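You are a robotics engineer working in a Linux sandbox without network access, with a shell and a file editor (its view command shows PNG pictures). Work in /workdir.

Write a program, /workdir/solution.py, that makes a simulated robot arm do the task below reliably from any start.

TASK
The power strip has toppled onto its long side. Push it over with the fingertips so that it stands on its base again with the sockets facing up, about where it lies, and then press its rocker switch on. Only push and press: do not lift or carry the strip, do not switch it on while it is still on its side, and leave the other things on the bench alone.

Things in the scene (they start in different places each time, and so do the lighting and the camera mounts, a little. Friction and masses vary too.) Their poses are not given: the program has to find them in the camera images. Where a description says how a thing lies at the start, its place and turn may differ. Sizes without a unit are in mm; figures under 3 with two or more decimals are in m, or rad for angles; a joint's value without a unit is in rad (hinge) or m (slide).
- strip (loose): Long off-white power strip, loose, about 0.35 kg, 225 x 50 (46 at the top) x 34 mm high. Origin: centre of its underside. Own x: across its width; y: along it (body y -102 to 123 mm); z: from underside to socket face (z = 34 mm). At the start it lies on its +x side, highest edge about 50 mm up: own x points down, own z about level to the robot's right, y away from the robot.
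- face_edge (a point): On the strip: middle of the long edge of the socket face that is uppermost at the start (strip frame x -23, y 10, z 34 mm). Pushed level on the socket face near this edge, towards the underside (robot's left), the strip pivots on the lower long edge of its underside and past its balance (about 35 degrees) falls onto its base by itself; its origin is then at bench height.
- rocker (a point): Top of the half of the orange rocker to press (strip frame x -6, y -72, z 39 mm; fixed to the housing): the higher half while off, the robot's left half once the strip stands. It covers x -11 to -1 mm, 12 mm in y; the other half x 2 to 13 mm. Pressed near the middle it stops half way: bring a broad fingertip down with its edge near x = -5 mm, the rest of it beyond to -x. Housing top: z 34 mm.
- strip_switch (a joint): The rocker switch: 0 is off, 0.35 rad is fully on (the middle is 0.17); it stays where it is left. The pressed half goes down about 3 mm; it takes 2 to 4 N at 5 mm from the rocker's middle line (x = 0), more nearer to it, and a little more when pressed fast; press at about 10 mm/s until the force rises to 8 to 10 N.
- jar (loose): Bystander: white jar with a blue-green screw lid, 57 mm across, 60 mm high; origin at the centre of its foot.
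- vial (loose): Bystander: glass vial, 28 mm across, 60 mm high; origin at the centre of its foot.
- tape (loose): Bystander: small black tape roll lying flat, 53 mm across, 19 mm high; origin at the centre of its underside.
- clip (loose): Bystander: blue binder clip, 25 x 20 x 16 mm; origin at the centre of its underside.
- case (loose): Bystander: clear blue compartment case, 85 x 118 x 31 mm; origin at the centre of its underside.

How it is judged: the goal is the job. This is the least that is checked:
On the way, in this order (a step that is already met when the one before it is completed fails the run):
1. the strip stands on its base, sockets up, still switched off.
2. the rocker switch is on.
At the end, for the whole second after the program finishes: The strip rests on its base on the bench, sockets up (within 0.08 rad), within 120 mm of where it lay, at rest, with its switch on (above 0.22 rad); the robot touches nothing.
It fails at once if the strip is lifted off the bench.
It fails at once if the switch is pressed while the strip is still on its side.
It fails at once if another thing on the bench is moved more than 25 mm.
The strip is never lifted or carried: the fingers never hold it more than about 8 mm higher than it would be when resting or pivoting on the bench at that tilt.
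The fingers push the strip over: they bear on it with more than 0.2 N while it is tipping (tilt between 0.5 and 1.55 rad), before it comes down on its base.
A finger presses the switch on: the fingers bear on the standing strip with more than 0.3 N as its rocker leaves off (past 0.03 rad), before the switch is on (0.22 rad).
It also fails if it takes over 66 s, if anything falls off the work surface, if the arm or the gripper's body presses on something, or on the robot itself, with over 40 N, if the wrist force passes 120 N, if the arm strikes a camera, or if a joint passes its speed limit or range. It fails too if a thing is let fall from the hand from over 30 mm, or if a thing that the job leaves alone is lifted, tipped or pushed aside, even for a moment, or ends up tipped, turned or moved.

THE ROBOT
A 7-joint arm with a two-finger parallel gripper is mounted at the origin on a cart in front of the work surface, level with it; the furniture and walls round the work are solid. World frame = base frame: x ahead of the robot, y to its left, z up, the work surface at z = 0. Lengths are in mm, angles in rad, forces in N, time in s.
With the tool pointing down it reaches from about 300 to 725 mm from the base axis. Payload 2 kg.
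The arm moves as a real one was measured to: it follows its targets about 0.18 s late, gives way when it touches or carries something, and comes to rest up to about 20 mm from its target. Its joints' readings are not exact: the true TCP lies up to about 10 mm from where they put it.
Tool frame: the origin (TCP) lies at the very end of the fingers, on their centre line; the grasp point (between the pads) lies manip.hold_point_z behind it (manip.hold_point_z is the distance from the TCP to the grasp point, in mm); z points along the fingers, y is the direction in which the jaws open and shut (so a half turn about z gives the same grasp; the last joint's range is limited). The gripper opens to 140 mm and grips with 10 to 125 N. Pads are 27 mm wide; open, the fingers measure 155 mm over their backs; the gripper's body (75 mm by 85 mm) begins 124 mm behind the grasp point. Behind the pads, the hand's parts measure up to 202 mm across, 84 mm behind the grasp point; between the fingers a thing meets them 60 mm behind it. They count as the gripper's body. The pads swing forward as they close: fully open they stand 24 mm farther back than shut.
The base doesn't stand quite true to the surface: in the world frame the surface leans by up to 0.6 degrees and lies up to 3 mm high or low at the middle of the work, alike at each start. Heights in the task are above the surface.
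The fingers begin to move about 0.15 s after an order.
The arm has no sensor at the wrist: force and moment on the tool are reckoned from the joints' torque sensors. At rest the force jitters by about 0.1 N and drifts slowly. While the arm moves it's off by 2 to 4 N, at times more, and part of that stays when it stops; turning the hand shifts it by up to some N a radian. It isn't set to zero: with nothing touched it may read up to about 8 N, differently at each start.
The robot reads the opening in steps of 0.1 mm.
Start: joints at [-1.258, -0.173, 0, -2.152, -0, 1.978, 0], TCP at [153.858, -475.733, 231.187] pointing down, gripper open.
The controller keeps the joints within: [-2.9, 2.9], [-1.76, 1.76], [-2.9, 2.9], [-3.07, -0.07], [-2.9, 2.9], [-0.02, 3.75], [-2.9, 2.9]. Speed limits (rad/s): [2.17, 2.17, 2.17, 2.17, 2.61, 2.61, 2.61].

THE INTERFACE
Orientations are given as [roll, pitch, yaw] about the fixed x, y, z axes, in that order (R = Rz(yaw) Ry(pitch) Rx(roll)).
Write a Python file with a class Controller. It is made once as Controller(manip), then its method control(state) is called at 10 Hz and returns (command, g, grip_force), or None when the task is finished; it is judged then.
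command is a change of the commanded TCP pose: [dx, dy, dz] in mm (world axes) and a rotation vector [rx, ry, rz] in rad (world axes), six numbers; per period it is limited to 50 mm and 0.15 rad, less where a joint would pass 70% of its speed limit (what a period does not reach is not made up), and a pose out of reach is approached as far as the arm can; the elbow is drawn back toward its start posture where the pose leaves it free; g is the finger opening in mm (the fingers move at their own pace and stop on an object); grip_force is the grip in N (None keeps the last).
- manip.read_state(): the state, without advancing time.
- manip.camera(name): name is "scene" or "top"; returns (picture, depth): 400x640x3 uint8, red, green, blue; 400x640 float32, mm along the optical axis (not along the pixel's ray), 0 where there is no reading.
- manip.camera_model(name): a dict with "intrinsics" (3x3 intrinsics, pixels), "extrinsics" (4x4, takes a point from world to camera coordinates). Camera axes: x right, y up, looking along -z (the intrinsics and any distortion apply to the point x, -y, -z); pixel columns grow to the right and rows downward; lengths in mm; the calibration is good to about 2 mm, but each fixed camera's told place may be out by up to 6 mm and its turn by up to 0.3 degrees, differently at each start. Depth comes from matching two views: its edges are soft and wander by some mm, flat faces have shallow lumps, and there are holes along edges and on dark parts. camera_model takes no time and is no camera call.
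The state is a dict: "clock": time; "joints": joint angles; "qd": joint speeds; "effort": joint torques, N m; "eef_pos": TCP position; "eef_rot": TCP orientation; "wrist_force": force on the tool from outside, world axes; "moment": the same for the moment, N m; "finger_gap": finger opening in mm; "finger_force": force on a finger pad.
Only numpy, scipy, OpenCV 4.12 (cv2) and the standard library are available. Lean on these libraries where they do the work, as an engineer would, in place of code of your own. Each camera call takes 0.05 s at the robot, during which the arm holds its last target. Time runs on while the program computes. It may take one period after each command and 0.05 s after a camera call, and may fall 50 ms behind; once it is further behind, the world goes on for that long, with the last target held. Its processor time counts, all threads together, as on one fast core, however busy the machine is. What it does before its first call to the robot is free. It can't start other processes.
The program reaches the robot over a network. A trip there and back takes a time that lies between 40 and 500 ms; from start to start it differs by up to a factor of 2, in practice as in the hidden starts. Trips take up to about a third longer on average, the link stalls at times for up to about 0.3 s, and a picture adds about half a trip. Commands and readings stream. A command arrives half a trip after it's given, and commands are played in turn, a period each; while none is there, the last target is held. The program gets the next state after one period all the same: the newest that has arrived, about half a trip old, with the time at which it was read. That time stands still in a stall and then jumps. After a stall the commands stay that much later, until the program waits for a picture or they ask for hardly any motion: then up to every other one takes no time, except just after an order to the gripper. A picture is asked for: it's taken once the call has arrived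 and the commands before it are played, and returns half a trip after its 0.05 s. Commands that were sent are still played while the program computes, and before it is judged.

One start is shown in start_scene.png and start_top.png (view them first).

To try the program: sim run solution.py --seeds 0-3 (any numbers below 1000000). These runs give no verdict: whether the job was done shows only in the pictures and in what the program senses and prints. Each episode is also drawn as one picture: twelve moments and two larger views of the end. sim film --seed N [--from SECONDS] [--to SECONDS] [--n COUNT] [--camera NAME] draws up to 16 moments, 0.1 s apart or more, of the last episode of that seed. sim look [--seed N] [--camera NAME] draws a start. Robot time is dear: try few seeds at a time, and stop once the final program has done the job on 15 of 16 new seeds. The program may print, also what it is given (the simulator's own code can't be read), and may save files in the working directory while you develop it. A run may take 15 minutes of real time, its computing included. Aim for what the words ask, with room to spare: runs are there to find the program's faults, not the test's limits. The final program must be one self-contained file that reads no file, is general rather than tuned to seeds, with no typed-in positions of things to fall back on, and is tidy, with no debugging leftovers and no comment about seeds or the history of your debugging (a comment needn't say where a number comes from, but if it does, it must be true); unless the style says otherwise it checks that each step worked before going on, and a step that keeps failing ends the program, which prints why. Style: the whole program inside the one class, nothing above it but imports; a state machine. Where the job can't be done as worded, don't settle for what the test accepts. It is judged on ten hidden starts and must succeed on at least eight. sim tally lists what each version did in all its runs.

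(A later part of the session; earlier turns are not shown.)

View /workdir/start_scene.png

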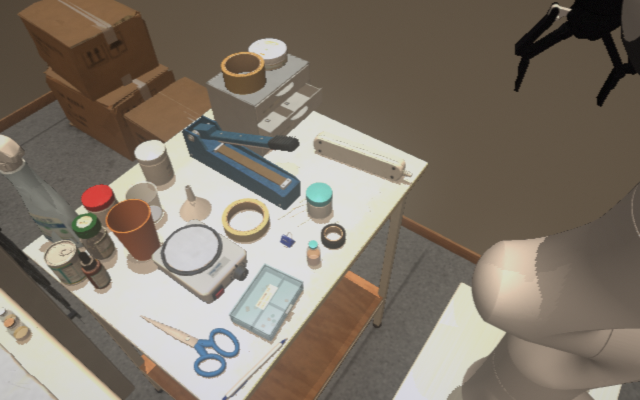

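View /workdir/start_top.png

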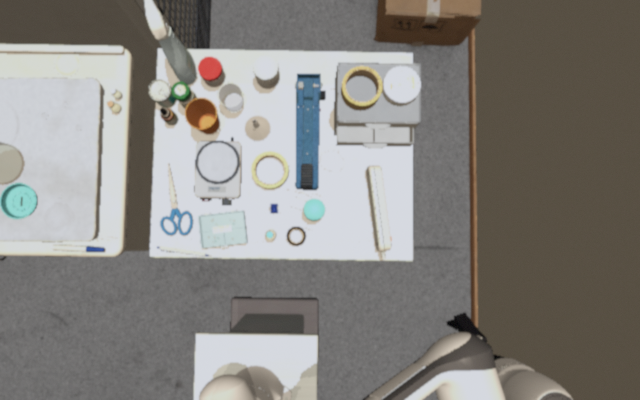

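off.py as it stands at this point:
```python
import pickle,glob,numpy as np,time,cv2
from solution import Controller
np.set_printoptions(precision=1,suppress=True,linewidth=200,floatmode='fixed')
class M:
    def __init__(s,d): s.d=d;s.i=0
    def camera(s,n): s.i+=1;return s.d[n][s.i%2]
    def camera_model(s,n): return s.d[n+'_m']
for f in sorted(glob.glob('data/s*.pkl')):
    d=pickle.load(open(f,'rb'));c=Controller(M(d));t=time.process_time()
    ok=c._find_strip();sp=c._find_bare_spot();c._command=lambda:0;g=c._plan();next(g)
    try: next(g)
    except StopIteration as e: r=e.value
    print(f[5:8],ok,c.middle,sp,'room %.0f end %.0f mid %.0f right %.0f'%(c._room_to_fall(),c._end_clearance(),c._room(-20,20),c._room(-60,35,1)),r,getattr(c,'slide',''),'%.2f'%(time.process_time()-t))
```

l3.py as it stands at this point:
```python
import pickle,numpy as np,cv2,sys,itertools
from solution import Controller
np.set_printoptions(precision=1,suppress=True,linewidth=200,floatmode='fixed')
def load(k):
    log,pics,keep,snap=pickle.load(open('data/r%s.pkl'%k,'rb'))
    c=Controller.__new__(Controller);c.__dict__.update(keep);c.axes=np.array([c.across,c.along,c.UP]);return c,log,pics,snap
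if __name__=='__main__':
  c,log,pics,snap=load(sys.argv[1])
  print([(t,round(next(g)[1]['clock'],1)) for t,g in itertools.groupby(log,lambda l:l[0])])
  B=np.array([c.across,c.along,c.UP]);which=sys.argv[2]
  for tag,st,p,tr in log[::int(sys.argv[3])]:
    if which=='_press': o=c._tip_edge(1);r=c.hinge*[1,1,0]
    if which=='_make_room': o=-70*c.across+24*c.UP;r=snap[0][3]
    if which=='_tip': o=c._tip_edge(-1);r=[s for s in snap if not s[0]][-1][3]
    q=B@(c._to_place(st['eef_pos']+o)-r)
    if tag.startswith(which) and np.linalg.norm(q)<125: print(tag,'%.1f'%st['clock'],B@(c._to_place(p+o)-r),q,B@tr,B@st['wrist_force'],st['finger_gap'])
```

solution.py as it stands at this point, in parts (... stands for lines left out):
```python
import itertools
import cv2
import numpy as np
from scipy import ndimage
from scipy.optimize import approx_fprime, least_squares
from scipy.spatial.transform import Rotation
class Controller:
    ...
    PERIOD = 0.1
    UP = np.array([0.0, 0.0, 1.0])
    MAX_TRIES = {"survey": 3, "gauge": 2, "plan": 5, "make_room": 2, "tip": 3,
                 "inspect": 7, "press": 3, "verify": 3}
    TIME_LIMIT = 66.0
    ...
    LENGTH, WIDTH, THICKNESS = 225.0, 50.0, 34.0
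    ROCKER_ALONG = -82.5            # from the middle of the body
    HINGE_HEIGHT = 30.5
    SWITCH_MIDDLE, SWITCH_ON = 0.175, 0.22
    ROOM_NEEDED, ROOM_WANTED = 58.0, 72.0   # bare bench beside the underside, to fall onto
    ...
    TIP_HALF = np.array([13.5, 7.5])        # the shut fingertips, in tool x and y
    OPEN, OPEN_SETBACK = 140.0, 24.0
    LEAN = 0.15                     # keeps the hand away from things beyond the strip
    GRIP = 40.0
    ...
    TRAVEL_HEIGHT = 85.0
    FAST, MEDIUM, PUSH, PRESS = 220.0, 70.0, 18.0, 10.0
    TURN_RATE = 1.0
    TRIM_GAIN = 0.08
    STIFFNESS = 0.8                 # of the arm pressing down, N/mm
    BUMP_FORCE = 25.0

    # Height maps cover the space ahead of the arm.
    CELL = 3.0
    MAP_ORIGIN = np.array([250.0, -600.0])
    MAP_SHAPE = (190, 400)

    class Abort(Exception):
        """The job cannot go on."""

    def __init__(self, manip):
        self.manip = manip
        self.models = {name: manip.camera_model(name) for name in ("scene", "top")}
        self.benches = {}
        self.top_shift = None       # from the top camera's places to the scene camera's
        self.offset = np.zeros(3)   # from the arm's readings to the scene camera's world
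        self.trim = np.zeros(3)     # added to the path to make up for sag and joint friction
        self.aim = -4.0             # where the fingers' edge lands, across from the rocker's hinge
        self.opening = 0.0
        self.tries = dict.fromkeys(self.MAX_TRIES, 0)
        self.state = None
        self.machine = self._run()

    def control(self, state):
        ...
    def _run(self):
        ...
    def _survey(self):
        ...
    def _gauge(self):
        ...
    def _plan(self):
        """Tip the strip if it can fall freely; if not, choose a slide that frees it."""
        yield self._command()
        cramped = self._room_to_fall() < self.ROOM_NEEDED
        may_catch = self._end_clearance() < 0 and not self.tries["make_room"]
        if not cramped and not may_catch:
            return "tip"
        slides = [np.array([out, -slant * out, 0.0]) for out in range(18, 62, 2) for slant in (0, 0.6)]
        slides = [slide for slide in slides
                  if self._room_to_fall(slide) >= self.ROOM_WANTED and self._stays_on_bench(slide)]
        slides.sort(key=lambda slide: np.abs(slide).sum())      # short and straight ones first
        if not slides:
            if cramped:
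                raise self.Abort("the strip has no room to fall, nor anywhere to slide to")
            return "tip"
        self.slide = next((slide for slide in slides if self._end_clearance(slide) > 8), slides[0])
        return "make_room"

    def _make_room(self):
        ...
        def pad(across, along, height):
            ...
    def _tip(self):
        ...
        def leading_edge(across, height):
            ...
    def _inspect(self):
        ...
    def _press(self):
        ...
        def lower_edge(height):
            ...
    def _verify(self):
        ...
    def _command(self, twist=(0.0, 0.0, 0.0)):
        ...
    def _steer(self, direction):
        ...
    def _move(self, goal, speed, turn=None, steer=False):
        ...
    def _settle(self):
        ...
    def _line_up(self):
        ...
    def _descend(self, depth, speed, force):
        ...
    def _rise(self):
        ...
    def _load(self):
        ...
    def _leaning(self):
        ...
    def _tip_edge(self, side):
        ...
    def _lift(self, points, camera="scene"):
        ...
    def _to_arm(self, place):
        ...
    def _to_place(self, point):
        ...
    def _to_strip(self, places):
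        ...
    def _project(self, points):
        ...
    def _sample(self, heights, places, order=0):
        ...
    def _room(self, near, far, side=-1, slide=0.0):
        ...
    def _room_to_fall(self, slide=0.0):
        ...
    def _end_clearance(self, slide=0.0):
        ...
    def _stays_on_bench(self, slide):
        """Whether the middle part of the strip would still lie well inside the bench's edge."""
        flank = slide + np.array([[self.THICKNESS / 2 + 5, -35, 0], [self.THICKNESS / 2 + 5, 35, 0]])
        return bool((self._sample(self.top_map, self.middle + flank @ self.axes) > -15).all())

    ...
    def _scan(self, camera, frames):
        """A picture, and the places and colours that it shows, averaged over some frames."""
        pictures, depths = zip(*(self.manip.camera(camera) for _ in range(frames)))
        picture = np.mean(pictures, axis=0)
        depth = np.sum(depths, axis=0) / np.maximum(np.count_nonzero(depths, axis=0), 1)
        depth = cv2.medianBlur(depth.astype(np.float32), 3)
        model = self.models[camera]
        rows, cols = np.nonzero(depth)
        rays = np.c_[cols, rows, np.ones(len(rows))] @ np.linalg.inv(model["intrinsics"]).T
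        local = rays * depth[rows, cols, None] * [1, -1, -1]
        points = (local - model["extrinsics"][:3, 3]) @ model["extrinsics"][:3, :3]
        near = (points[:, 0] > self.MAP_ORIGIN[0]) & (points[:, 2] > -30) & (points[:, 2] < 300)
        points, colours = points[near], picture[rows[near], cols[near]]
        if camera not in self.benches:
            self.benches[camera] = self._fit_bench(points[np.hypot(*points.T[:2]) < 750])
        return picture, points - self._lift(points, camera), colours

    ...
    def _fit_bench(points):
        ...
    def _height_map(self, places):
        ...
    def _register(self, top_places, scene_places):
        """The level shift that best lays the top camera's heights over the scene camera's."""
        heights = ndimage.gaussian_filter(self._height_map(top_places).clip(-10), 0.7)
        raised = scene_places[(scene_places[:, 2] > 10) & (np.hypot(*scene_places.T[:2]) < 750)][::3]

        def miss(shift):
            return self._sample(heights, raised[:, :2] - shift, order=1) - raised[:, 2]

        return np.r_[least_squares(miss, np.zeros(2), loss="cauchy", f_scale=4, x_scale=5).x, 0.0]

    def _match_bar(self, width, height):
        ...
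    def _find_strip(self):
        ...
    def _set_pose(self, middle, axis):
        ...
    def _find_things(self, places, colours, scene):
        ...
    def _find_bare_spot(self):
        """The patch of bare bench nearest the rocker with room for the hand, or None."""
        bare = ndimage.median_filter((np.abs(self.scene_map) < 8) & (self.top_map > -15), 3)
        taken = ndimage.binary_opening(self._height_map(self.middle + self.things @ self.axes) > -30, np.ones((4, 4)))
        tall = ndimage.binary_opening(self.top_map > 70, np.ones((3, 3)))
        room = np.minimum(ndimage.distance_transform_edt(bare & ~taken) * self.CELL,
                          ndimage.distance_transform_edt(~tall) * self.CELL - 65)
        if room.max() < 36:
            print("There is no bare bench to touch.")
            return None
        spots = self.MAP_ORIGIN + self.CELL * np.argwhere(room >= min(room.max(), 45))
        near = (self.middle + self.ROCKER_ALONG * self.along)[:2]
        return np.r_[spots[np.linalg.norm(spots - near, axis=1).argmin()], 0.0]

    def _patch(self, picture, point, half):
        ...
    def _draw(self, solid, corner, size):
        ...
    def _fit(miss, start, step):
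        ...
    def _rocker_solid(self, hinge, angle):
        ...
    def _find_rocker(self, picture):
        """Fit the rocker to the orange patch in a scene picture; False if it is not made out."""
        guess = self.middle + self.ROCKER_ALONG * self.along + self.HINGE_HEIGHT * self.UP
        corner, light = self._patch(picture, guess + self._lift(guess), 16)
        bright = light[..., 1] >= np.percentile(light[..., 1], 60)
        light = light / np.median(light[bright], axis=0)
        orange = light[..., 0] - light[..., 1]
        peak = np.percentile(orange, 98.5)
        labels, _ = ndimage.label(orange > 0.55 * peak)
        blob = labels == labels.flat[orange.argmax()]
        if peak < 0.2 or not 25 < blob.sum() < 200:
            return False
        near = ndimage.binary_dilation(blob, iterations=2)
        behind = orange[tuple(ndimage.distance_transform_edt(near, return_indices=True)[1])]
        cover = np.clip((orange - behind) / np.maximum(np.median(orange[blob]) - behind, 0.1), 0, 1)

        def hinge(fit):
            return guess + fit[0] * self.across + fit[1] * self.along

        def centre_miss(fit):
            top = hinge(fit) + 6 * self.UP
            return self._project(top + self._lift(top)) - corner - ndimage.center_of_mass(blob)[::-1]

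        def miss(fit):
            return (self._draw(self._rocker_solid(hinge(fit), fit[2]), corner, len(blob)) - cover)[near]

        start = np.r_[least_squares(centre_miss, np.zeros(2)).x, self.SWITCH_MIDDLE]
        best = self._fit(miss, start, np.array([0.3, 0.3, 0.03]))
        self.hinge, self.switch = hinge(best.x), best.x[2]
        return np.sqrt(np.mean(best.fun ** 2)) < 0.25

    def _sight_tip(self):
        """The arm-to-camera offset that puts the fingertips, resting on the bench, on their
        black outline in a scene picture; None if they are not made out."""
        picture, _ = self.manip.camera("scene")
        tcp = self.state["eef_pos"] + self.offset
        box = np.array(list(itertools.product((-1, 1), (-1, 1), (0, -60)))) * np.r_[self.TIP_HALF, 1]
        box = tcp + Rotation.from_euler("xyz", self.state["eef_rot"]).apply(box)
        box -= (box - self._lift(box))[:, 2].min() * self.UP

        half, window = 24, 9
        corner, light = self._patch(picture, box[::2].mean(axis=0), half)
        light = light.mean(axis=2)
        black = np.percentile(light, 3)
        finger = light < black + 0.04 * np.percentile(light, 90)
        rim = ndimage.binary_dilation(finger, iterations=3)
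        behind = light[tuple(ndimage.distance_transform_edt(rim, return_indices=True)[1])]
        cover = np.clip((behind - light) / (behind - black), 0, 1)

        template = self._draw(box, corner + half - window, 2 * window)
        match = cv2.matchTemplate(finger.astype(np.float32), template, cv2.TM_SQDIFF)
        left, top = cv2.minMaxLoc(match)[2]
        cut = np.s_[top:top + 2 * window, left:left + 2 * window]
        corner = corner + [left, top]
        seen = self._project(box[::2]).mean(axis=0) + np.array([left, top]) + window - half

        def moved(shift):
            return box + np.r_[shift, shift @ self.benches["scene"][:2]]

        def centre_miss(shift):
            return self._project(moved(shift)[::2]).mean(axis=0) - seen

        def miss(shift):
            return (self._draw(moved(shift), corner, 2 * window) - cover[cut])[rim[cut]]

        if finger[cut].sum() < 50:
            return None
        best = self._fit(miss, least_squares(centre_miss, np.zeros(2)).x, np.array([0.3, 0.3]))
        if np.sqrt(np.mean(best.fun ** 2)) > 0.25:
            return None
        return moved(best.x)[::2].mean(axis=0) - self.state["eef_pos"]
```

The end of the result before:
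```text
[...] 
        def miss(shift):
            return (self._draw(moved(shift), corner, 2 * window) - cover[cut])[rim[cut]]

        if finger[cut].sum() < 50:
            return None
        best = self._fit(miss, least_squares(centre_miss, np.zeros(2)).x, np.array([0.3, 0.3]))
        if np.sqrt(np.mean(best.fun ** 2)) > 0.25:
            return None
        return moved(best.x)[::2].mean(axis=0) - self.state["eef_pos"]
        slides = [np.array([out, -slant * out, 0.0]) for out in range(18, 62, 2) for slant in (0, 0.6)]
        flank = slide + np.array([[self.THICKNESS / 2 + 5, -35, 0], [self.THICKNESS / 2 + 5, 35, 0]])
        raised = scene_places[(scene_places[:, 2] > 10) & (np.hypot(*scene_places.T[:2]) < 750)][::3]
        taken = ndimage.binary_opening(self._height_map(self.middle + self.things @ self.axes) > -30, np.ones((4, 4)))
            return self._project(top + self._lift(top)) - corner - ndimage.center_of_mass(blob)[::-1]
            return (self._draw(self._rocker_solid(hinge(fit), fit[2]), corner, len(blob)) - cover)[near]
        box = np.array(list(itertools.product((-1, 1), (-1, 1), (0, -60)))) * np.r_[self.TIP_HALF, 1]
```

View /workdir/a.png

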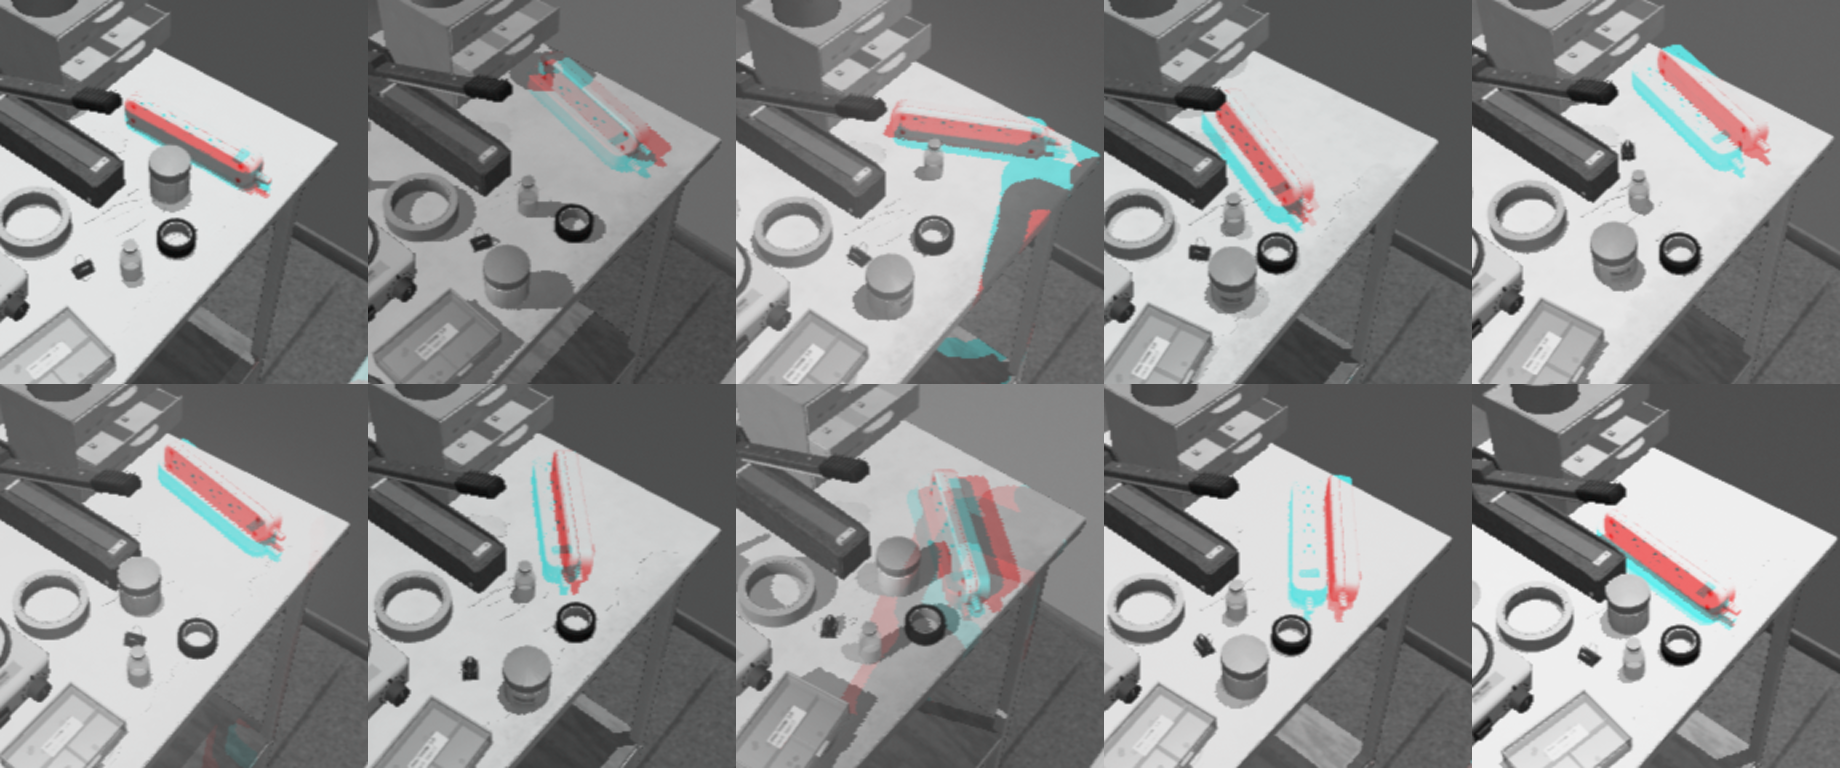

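```bash
cd /workdir; python3 - <<'E'
s=open('solution.py').read()
def rep(a,b):
    global s
    assert a in s,a
    s=s.replace(a,b)
def between(a,b,new):
    global s
    i=s.index(a);j=s.index(b,i);s=s[:i]+new+s[j:]
between("        cramped = self._room_to_fall()","        self.slide = next(",'''        room = self._room_to_fall()
        may_catch = self._end_clearance() < 0 and not self.tries["make_room"]
        if room >= self.ROOM_NEEDED and not may_catch:
            return "tip"
        slides = [out * np.array([1.0, -slant, 0.0])
                  for out in range(18, 62, 2) for slant in (0.0, 0.6)]
        slides = sorted(filter(self._stays_on_bench, slides), key=lambda slide: np.abs(slide).sum())
        best = min(max(map(self._room_to_fall, slides), default=0.0), self.ROOM_WANTED)
        if best < self.ROOM_NEEDED:
            if room < self.WIDTH + 3:
                raise self.Abort("the strip has no room to fall, nor anywhere to slide to")
            return "tip"
        slides = [slide for slide in slides if self._room_to_fall(slide) >= best]
''')
rep('''        flank = slide + np.array([[self.THICKNESS / 2 + 5, -35, 0], [self.THICKNESS / 2 + 5, 35, 0]])
''','''        flank = slide + np.array([[self.THICKNESS / 2 + 5, along, 0] for along in (-35, 35)])
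''')
rep('''        raised = scene_places[(scene_places[:, 2] > 10) & (np.hypot(*scene_places.T[:2]) < 750)][::3]
''','''        in_reach = np.hypot(*scene_places.T[:2]) < self.REACH
        raised = scene_places[in_reach & (scene_places[:, 2] > 10)][::3]
''')
rep("points[np.hypot(*points.T[:2]) < 750]","points[np.hypot(*points.T[:2]) < self.REACH]")
rep("    CELL = 3.0\n","    CELL, REACH = 3.0, 750.0\n")
rep('''        taken = ndimage.binary_opening(self._height_map(self.middle + self.things @ self.axes) > -30, np.ones((4, 4)))
''','''        taken = self._height_map(self.middle + self.things @ self.axes) > -30
        taken = ndimage.binary_opening(taken, np.ones((4, 4)))
''')
rep('''        def hinge(fit):''','''        centre = corner + ndimage.center_of_mass(blob)[::-1]

        def hinge(fit):''')
rep("0.1), 0, 1)\n\n        centre =","0.1), 0, 1)\n        centre =")
rep("- corner - ndimage.center_of_mass(blob)[::-1]\n\n        def miss","- centre\n\n        def miss")
rep('''            return (self._draw(self._rocker_solid(hinge(fit), fit[2]), corner, len(blob)) - cover)[near]
''','''            drawn = self._draw(self._rocker_solid(hinge(fit), fit[2]), corner, len(blob))
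            return (drawn - cover)[near]
''')
rep('''        box = np.array(list(itertools.product((-1, 1), (-1, 1), (0, -60)))) * np.r_[self.TIP_HALF, 1]
        box = tcp + Rotation.from_euler("xyz", self.state["eef_rot"]).apply(box)
''','''        box = np.array(list(itertools.product((-1, 1), (-1, 1), (0, -60))))
        turn = Rotation.from_euler("xyz", self.state["eef_rot"])
        box = tcp + turn.apply(box * np.r_[self.TIP_HALF, 1])
''')
rep("(behind - light) / (behind - black)","(behind - light) / np.maximum(behind - black, 1e-3)")
open('solution.py','w').write(s)
E
awk 'length>100' solution.py; python3 off.py | cut -c1-4,50-; sim run solution.py --seeds 100-103
```

```text
s00  0.0] room 71 end 8 mid 71 right inf tip  0.81
s01  0.0] room 120 end 27 mid 175 right inf tip  0.78
s02  0.0] room 163 end 45 mid 181 right inf tip  0.78
s03  0.0] room 126 end 35 mid 195 right inf tip  0.78
s04  0.0] room 133 end -9 mid 155 right inf make_room [ 18.0 -10.8   0.0] 0.81
s05  0.0] room 35 end 28 mid 43 right inf make_room [38.0 -0.0  0.0] 0.81
s11  0.0] room 134 end -12 mid 151 right inf make_room [ 20.0 -12.0   0.0] 0.79
s13  0.0] room 43 end -12 mid 55 right inf make_room [ 34.0 -20.4   0.0] 0.83
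s14  0.0] room 39 end 27 mid 149 right inf make_room [ 34.0 -20.4   0.0] 0.82
s15  0.0] room 114 end inf mid 178 right inf tip  0.82
s16  0.0] room 22 end 24 mid 22 right inf make_room [50.0 -0.0  0.0] 0.81
s17  0.0] room 127 end 6 mid 127 right inf tip  0.77
s19  0.0] room 45 end 11 mid 147 right inf make_room [28.0 -0.0  0.0] 0.83
s23  0.0] room 38 end 89 mid 83 right inf make_room [34.0 -0.0  0.0] 0.79
seed 100: ran (49.14 s, 0.72 s of it while the program computed)
  peaks (forces smoothed over 0.04 s; joint_speed as a share of its limit): {'wrist_N': 8.59, 'joint_speed': 0.35}
  printed:
    Done: the strip stands on its base; its switch reads 0.32 rad.
seed 101: ran (48.98 s, 0.73 s of it while the program computed)
  peaks (forces smoothed over 0.04 s; joint_speed as a share of its limit): {'wrist_N': 10.37, 'joint_speed': 0.36}
  printed:
    Done: the strip stands on its base; its switch reads 0.23 rad.
seed 102: ran (32.74 s, 0.52 s of it while the program computed)
  peaks (forces smoothed over 0.04 s; joint_speed as a share of its limit): {'wrist_N': 10.27, 'joint_speed': 0.36}
  printed:
    Done: the strip stands on its base; its switch reads 0.40 rad.
seed 103: ran (48.57 s, 0.72 s of it while the program computed)
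  peaks (forces smoothed over 0.04 s; joint_speed as a share of its limit): {'wrist_N': 10.63, 'joint_speed': 0.37}
  printed:
    Done: the strip stands on its base; its switch reads 0.38 rad.
seed 100 drawn, picture: /workdir/pics/film_35_100.png
seed 101 drawn, picture: /workdir/pics/film_35_101.png
seed 102 drawn, picture: /workdir/pics/film_35_102.png
seed 103 drawn, picture: /workdir/pics/film_35_103.png
4 run
```

```bash
cd /workdir; python3 mkdev.py; sim run dev.py --seeds 101 | tee o.txt; k=$(grep -o 'key [0-9]*' o.txt | cut -c5-); python3 l3.py $k _press 1 | grep -E 'descend|/_settle' | tail -42 | head -30; python3 - $k <<'E'
from l3 import *
c,log,pics,snap=load(sys.argv[1]);u,v=np.rint(c._project(c.hinge+c._lift(c.hinge))).astype(int)
cv2.imwrite('a.png',np.hstack([cv2.resize(p[3][0][v-16:v+16,u-16:u+16,::-1],None,fx=18,fy=18,interpolation=0) for p in pics if p[0]=='scene'][-2:]))
E
```

View /workdir/a.png

```text
seed 101: ran (48.98 s, 0.73 s of it while the program computed)
  peaks (forces smoothed over 0.04 s; joint_speed as a share of its limit): {'wrist_N': 10.37, 'joint_speed': 0.36}
  printed:
    strip t=0.1 False [ 521.4 -234.5    0. ] 0.175 pivot -15.5 room 47 end 5 
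    strip t=20.7 False [ 517.5 -263.6    0. ] 0.238 pivot -15.3 room 77 end 10 moved 27.4 -10.7
    strip t=34.1 True [ 505.2 -218.1    0. ] 0.219 pivot 31.8  moved -47.1 -2.0
    rocker True [ 432.  -233.8   30.5] angle 0.02 rel [ -0.6 -74.9]
    pressed 8.5 N  across -6.0 along 0.6 z 35.7
    rocker True [ 432.2 -234.5   30.5] angle 0.23 rel [  0.1 -74.8]
    Done: the strip stands on its base; its switch reads 0.23 rad.
    key 28578 spot [ 406. -192.    0.] offset [-1.9 10.7 -2.3] slide [ 24.  -14.4   0. ] [1, 1, 2, 1, 1, 2, 1, 1]
seed 101 drawn, picture: /workdir/pics/film_36_101.png
1 run
_press/_descend 39.3 [-4.8 -0.0 46.0] [-4.6  0.9 53.7] [-1.1  6.1  1.7] [ 5.8  0.1 -0.7] 0.0
_press/_descend 39.4 [-4.8 -0.0 45.0] [-4.7  0.9 52.7] [-1.2  6.0  1.7] [ 6.0  0.7 -0.8] 0.0
_press/_descend 39.5 [-4.8 -0.0 44.0] [-4.7  0.8 51.7] [-1.2  5.9  1.7] [ 5.8  0.7 -0.9] 0.0
_press/_descend 39.6 [-4.8 -0.0 43.0] [-4.7  0.8 50.8] [-1.2  5.9  1.7] [ 5.2  1.1 -0.3] 0.0
_press/_descend 39.7 [-4.8 -0.0 42.0] [-4.7  0.7 49.7] [-1.2  5.8  1.7] [ 5.0  1.2 -0.9] 0.0
_press/_descend 39.8 [-4.8 -0.0 41.0] [-4.7  0.6 48.7] [-1.2  5.8  1.7] [ 5.6  1.2 -0.6] 0.0
_press/_descend 39.9 [-4.8 -0.0 40.0] [-4.8  0.6 47.7] [-1.2  5.7  1.7] [ 5.8  0.7 -0.1] 0.0
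_press/_descend 40.0 [-4.8 -0.0 39.0] [-4.8  0.6 46.8] [-1.2  5.7  1.7] [4.9 1.1 0.1] 0.0
_press/_descend 40.1 [-4.8 -0.0 38.0] [-4.8  0.5 45.7] [-1.2  5.6  1.7] [ 5.9  1.2 -0.2] 0.0
_press/_descend 40.2 [-4.8 -0.0 37.0] [-4.8  0.5 44.7] [-1.2  5.6  1.7] [ 6.1  0.9 -0.9] 0.0
_press/_descend 40.3 [-4.8 -0.0 36.0] [-4.8  0.5 43.7] [-1.2  5.5  1.7] [ 5.6  0.6 -0.7] 0.0
_press/_descend 40.4 [-4.8 -0.0 35.0] [-4.8  0.4 42.7] [-1.1  5.5  1.7] [ 5.2  0.8 -1.2] 0.0
_press/_descend 40.5 [-4.8 -0.0 34.0] [-4.8  0.4 41.7] [-1.1  5.5  1.7] [ 4.5  1.0 -1.0] 0.0
_press/_descend 40.6 [-4.8 -0.0 33.0] [-4.8  0.4 40.7] [-1.1  5.4  1.7] [ 4.6  0.5 -0.7] 0.0
_press/_descend 40.7 [-4.8 -0.0 32.0] [-4.8  0.4 39.7] [-1.1  5.4  1.7] [ 5.3  0.6 -0.5] 0.0
_press/_descend 40.8 [-4.8 -0.0 31.0] [-5.1  0.4 39.0] [-1.1  5.4  1.7] [5.1 0.5 0.1] -0.0
_press/_descend 40.9 [-4.8 -0.0 30.0] [-5.2  0.4 38.9] [-1.1  5.3  1.7] [5.3 0.4 0.3] -0.0
_press/_descend 41.0 [-4.8 -0.0 29.0] [-5.4  0.4 38.6] [-1.0  5.3  1.7] [5.2 1.1 0.5] -0.0
_press/_descend 41.1 [-4.8 -0.0 28.0] [-5.8  0.4 38.0] [-0.9  5.3  1.7] [5.3 1.0 0.9] -0.0
_press/_descend 41.2 [-4.8 -0.0 27.0] [-6.2  0.5 37.2] [-0.8  5.2  1.7] [4.7 1.3 1.7] -0.0
_press/_descend 41.3 [-4.8 -0.0 26.0] [-6.7  0.5 36.2] [-0.7  5.2  1.7] [4.9 1.4 1.8] -0.0
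_press/_descend/_settle 41.4 [-4.8 -0.0 26.0] [-6.8  0.5 35.8] [-0.7  5.2  1.7] [4.1 0.7 5.7] -0.0
_press/_descend/_settle 41.5 [-4.8 -0.0 26.0] [-6.8  0.5 35.8] [-0.7  5.2  1.7] [4.1 0.8 5.9] -0.0
_press/_descend/_settle 41.6 [-4.8 -0.0 26.0] [-6.8  0.5 35.8] [-0.7  5.2  1.7] [4.2 0.7 5.8] -0.0
_press/_descend/_settle 41.7 [-4.8 -0.0 26.0] [-6.8  0.5 35.8] [-0.7  5.2  1.7] [4.0 0.8 5.9] -0.0
_press/_descend/_settle 41.8 [-4.8 -0.0 26.0] [-6.8  0.5 35.8] [-0.7  5.2  1.7] [4.2 0.7 5.9] -0.0
_press/_descend/_settle 41.9 [-4.8 -0.0 26.0] [-6.8  0.5 35.8] [-0.7  5.2  1.7] [4.2 0.8 6.0] -0.0
_press/_descend/_settle 42.0 [-4.8 -0.0 26.0] [-6.8  0.5 35.8] [-0.7  5.2  1.7] [4.2 0.8 6.2] -0.0
_press/_settle 42.5 [-4.8 -0.0 22.5] [-6.8  0.6 35.8] [-0.7  5.2  1.7] [4.1 0.6 6.6] -0.0
_press/_settle 42.6 [-4.8 -0.0 22.5] [-6.8  0.6 35.8] [-0.7  5.2  1.7] [4.3 0.8 6.7] -0.0
```

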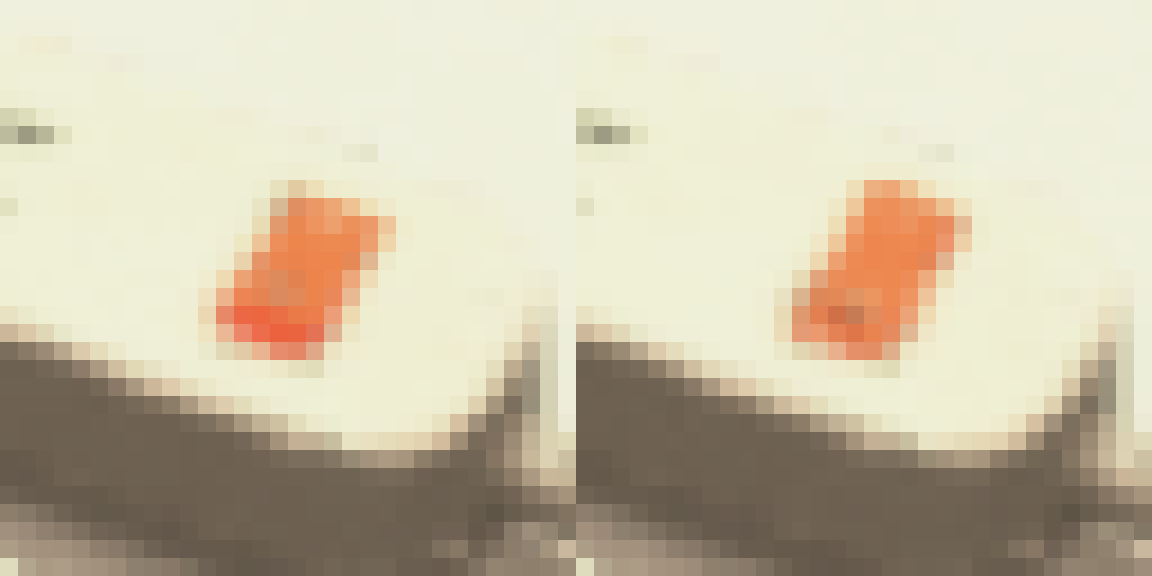

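```bash
cd /workdir; sed 's/self.aim = -4.0 /self.aim = -10.5 /' dev.py > exp3.py; sim run exp3.py --seeds 2; sim run solution.py --seeds 104-109
```

```text
seed 2: ran (45.91 s, 0.51 s of it while the program computed)
  peaks (forces smoothed over 0.04 s; joint_speed as a share of its limit): {'wrist_N': 11.34, 'joint_speed': 0.31}
  printed:
    strip t=0.0 False [ 473.5 -333.7    0. ] -0.528 pivot -15.4 room 163 end 49 
    strip t=18.6 True [ 498.5 -295.4    0. ] -0.512 pivot 30.2  moved -45.6 3.0
    rocker True [ 429.  -254.1   30.5] angle 0.04 rel [ -1.9 -80.8]
    pressed 8.7 N  across -10.7 along 1.4 z 34.3
    rocker True [ 429.  -254.1   30.5] angle 0.03 rel [ -1.9 -80.8]
    The switch is not on yet.
    pressed 8.5 N  across -9.8 along 0.4 z 35.1
    rocker True [ 428.6 -254.9   30.5] angle 0.36 rel [ -1.1 -80.7]
    Done: the strip stands on its base; its switch reads 0.36 rad.
    key 26968 spot [ 430. -237.    0.] offset [ -6.3  11.1 -10.4] slide None [1, 1, 1, 0, 1, 1, 2, 2]
seed 2 drawn, picture: /workdir/pics/film_37_2.png
1 run
seed 104: ran (48.08 s, 0.72 s of it while the program computed)
  peaks (forces smoothed over 0.04 s; joint_speed as a share of its limit): {'wrist_N': 9.15, 'joint_speed': 0.37}
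  printed:
    Done: the strip stands on its base; its switch reads 0.38 rad.
seed 105: ran (48.73 s, 0.72 s of it while the program computed)
  peaks (forces smoothed over 0.04 s; joint_speed as a share of its limit): {'wrist_N': 8.69, 'joint_speed': 0.32}
  printed:
    Done: the strip stands on its base; its switch reads 0.24 rad.
seed 106: ran (47.31 s, 0.71 s of it while the program computed)
  peaks (forces smoothed over 0.04 s; joint_speed as a share of its limit): {'wrist_N': 8.82, 'joint_speed': 0.31}
  printed:
    Done: the strip stands on its base; its switch reads 0.39 rad.
seed 107: ran (48.76 s, 0.73 s of it while the program computed)
  peaks (forces smoothed over 0.04 s; joint_speed as a share of its limit): {'wrist_N': 9.39, 'joint_speed': 0.37}
  printed:
    Done: the strip stands on its base; its switch reads 0.38 rad.
seed 108: ran (32.36 s, 0.51 s of it while the program computed)
  peaks (forces smoothed over 0.04 s; joint_speed as a share of its limit): {'wrist_N': 10.02, 'joint_speed': 0.37}
  printed:
    Done: the strip stands on its base; its switch reads 0.38 rad.
seed 109: ran (48.3 s, 0.73 s of it while the program computed)
  peaks (forces smoothed over 0.04 s; joint_speed as a share of its limit): {'wrist_N': 11.86, 'joint_speed': 0.37}
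  printed:
    Done: the strip stands on its base; its switch reads 0.29 rad.
seed 104 drawn, picture: /workdir/pics/film_43_104.png
seed 105 drawn, picture: /workdir/pics/film_43_105.png
seed 106 drawn, picture: /workdir/pics/film_43_106.png
seed 107 drawn, picture: /workdir/pics/film_43_107.png
seed 108 drawn, picture: /workdir/pics/film_43_108.png
seed 109 drawn, picture: /workdir/pics/film_43_109.png
6 run
```

```bash
cd /workdir; sim run solution.py --seeds 110-115 | grep -v drawn; for s in $(seq 100 115); do a=$(sim film --seed $s --from 0 --to 0 --n 1 | grep -o '/workdir.*png'); cp $a data/f${s}a.png; b=$(sim film --seed $s --from 70 --to 70 --n 1 | grep -o '/workdir.*png'); cp $b data/f${s}b.png; done; python3 -c "
import cv2;print(cv2.imread('data/f100a.png').shape,cv2.imread('data/f100b.png').shape)"; sim tally
```

```text
seed 110: ran (48.46 s, 0.74 s of it while the program computed)
  peaks (forces smoothed over 0.04 s; joint_speed as a share of its limit): {'wrist_N': 8.85, 'joint_speed': 0.32}
  printed:
    Done: the strip stands on its base; its switch reads 0.39 rad.
seed 111: ran (33.14 s, 0.55 s of it while the program computed)
  peaks (forces smoothed over 0.04 s; joint_speed as a share of its limit): {'wrist_N': 8.92, 'joint_speed': 0.4}
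  printed:
    Done: the strip stands on its base; its switch reads 0.39 rad.
seed 112: ran (34.78 s, 0.52 s of it while the program computed)
  peaks (forces smoothed over 0.04 s; joint_speed as a share of its limit): {'wrist_N': 9.96, 'joint_speed': 0.31}
  printed:
    Done: the strip stands on its base; its switch reads 0.36 rad.
seed 113: ran (34.06 s, 0.53 s of it while the program computed)
  peaks (forces smoothed over 0.04 s; joint_speed as a share of its limit): {'wrist_N': 9.51, 'joint_speed': 0.47}
  printed:
    Done: the strip stands on its base; its switch reads 0.26 rad.
seed 114: ran (32.44 s, 0.51 s of it while the program computed)
  peaks (forces smoothed over 0.04 s; joint_speed as a share of its limit): {'wrist_N': 9.29, 'joint_speed': 0.44}
  printed:
    Done: the strip stands on its base; its switch reads 0.33 rad.
seed 115: ran (32.85 s, 0.53 s of it while the program computed)
  peaks (forces smoothed over 0.04 s; joint_speed as a share of its limit): {'wrist_N': 9.16, 'joint_speed': 0.35}
  printed:
    Done: the strip stands on its base; its switch reads 0.38 rad.
6 run
(450, 1200, 3) (450, 1200, 3)
version 1, cap.py: 6 runs, on seeds 0-5; peak wrist force 0 N, highest fall 0 mm, largest shift of a thing to be left alone 0 mm
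version 2, exp1.py: 1 runs, on seeds 1; peak wrist force 10 N, highest fall 0 mm, largest shift of a thing to be left alone 0 mm
version 3, dev.py: 2 runs, on seeds 1,5; peak wrist force 8 N, highest fall 5 mm, largest shift of a thing to be left alone 0 mm
version 4, cap.py: 8 runs, on seeds 11,13-17,19,23; peak wrist force 0 N, highest fall 0 mm, largest shift of a thing to be left alone 0 mm
version 5, dev.py: 2 runs, on seeds 5,16; peak wrist force 11 N, highest fall 3 mm, largest shift of a thing to be left alone 0 mm
version 6, exp2.py: 1 runs, on seeds 1; peak wrist force 9 N, highest fall 4 mm, largest shift of a thing to be left alone 0 mm
version 7, dev.py: 3 runs, on seeds 11,14,16; peak wrist force 8 N, highest fall 4 mm, largest shift of a thing to be left alone 0 mm
version 8, dev.py: 4 runs, on seeds 11,13-14,17; peak wrist force 11 N, highest fall 4 mm, largest shift of a thing to be left alone 0 mm
version 9, dev.py: 4 runs, on seeds 4,15,19,23; peak wrist force 10 N, highest fall 5 mm, largest shift of a thing to be left alone 0 mm
version 10, solution.py as it stands: 16 runs, on seeds 100-115; peak wrist force 12 N, highest fall 5 mm, largest shift of a thing to be left alone 0 mm
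version 11, dev.py: 1 runs, on seeds 101; peak wrist force 10 N, highest fall 4 mm, largest shift of a thing to be left alone 0 mm
version 12, exp3.py: 1 runs, on seeds 2; peak wrist force 11 N, highest fall 3 mm, largest shift of a thing to be left alone 0 mm
```

```bash
cd /workdir; python3 - <<'E'
import cv2,numpy as np,glob
T=[]
for s in range(100,116):
    a=cv2.imread(glob.glob('pics/film_*_%d.png'%s)[0]);t=cv2.resize(a[675+80:675+330,600+240:600+470],(440,440),interpolation=cv2.INTER_CUBIC);cv2.putText(t,str(s),(370,430),0,.9,(0,255,255),2);T.append(t)
cv2.imwrite('a.png',np.vstack([np.hstack(T[i:i+4]) for i in range(0,16,4)]))
E
for s in 105 113; do sim run dev.py --seeds $s | grep -E 'pressed|rocker|strip t'; done
```

View /workdir/a.png

```text
    strip t=0.1 False [ 498.5 -252.2    0. ] -0.062 pivot -12.5 room 45 end 18 
    strip t=21.2 False [ 504.9 -283.     0. ] -0.044 pivot -14.7 room 75 end 6 moved 30.5 7.7
    strip t=34.6 True [ 509.7 -237.1    0. ] -0.062 pivot 31.4  moved -46.0 2.0
    rocker True [ 430.6 -234.4   30.5] angle 0.03 rel [  2.1 -79.1]
    pressed 8.9 N  across -5.8 along 1.8 z 35.9
    rocker True [ 430.5 -235.1   30.5] angle 0.28 rel [  2.9 -79.1]
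    strip t=0.1 False [ 518.1 -373.8    0. ] 0.041 pivot -13.6 room 168 end 6 
    strip t=19.6 True [ 517.8 -327.9    0. ] 0.014 pivot 32.3  moved -45.8 0.3
    rocker True [ 438.9 -330.6   30.5] angle 0.03 rel [  1.6 -78.9]
    pressed 7.6 N  across -5.9 along 1.2 z 35.8
    rocker True [ 438.9 -331.3   30.5] angle 0.26 rel [  2.3 -78.9]
```

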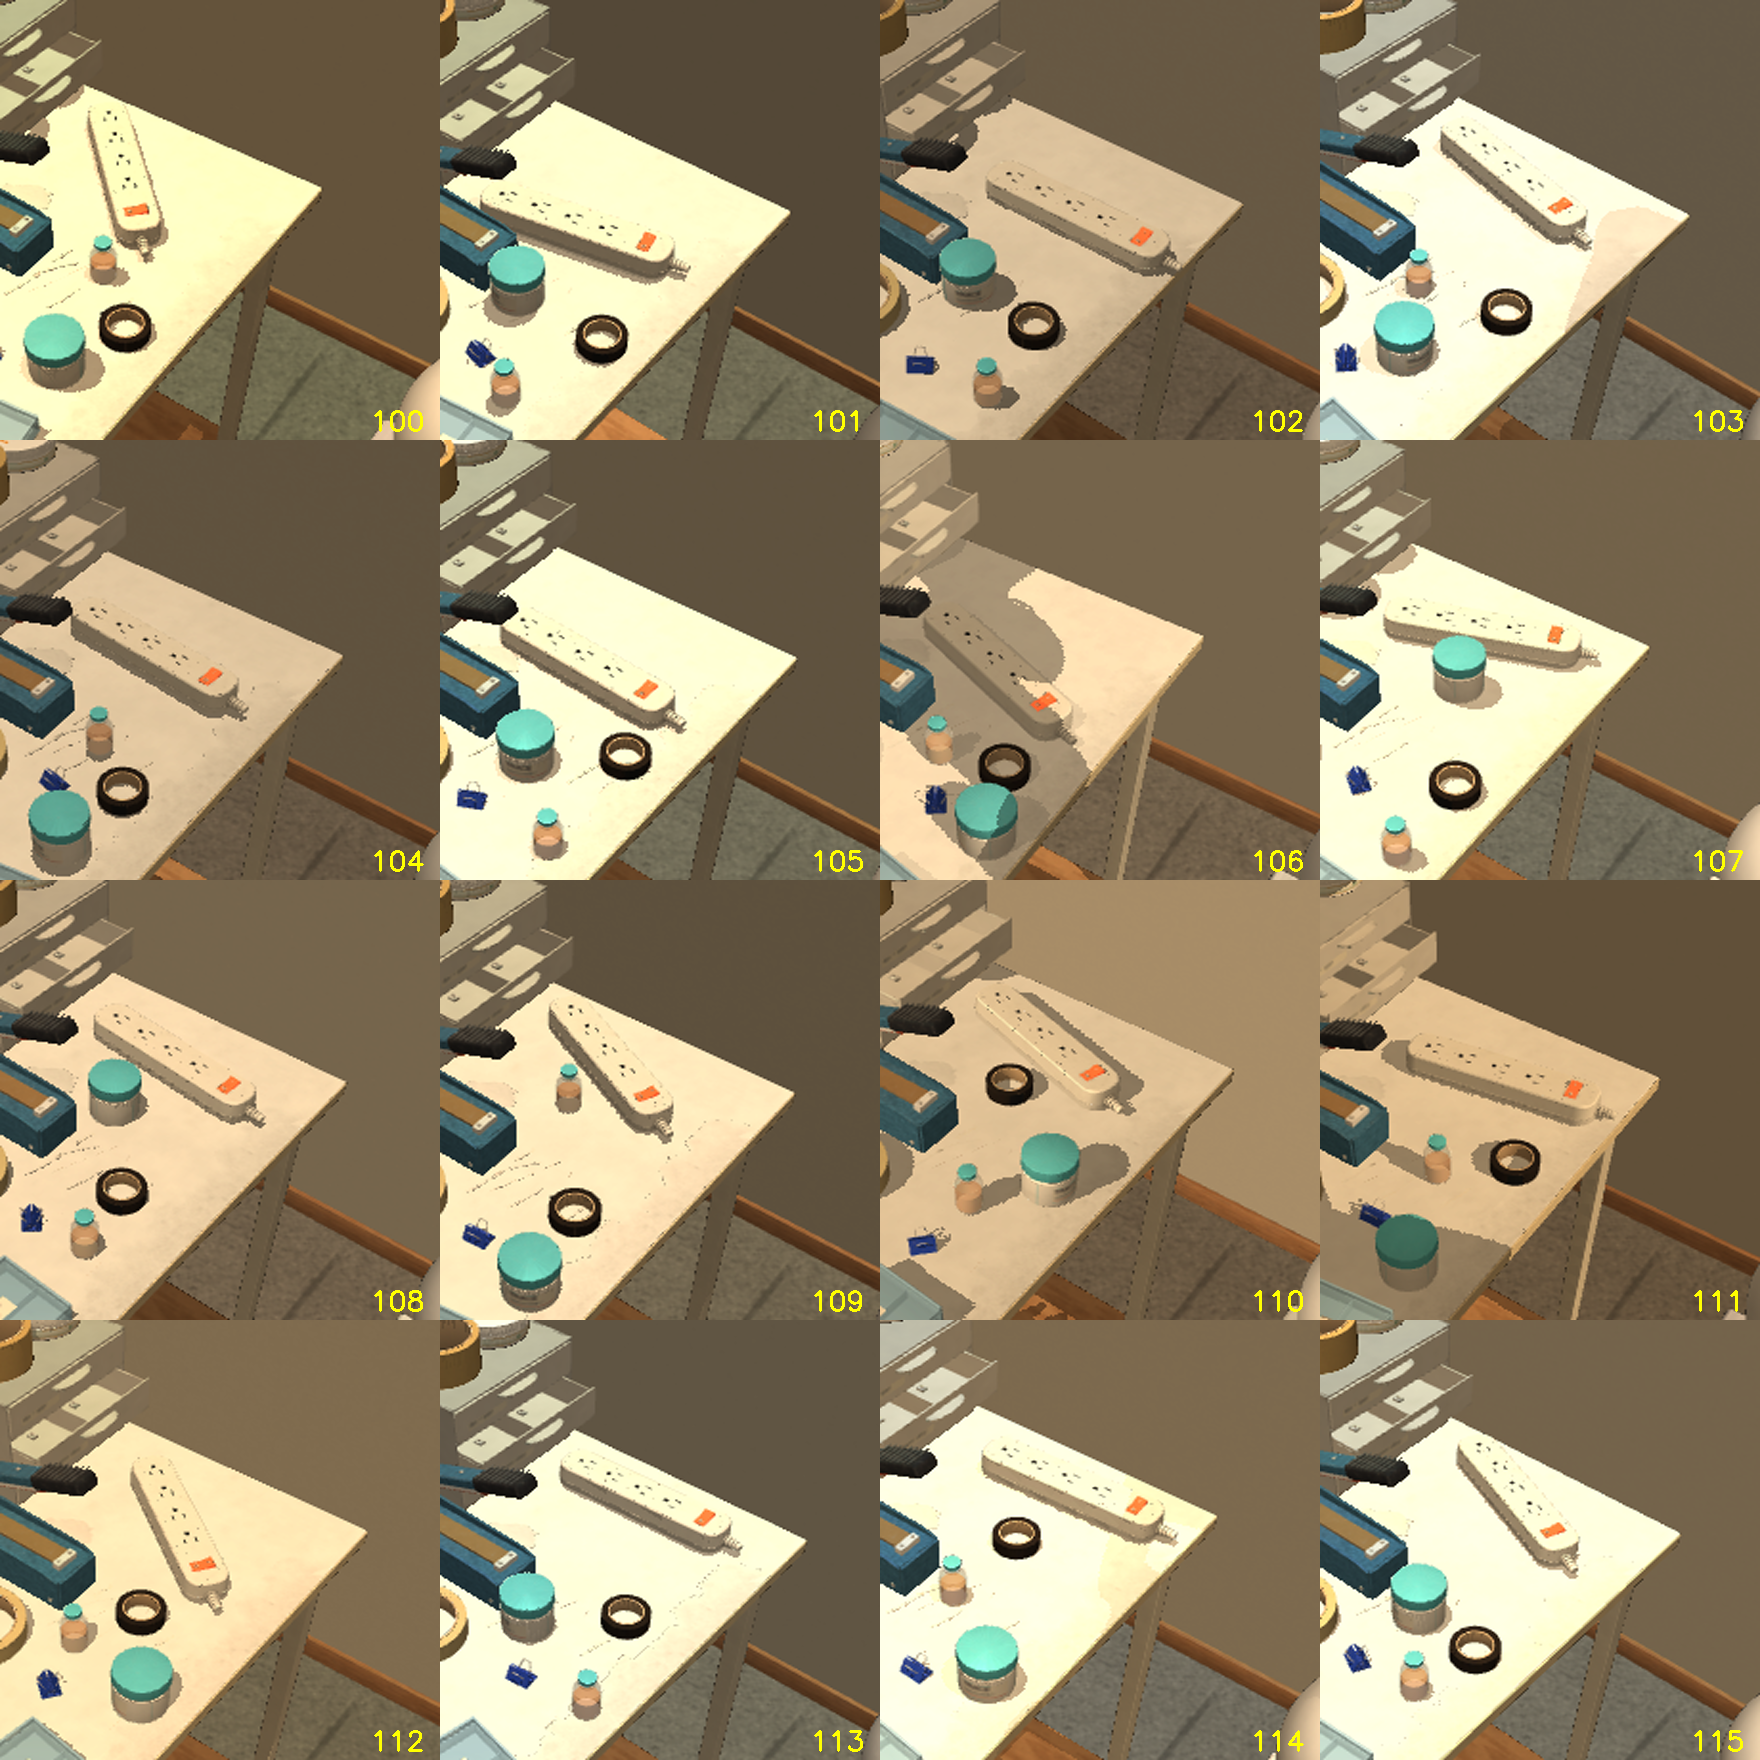

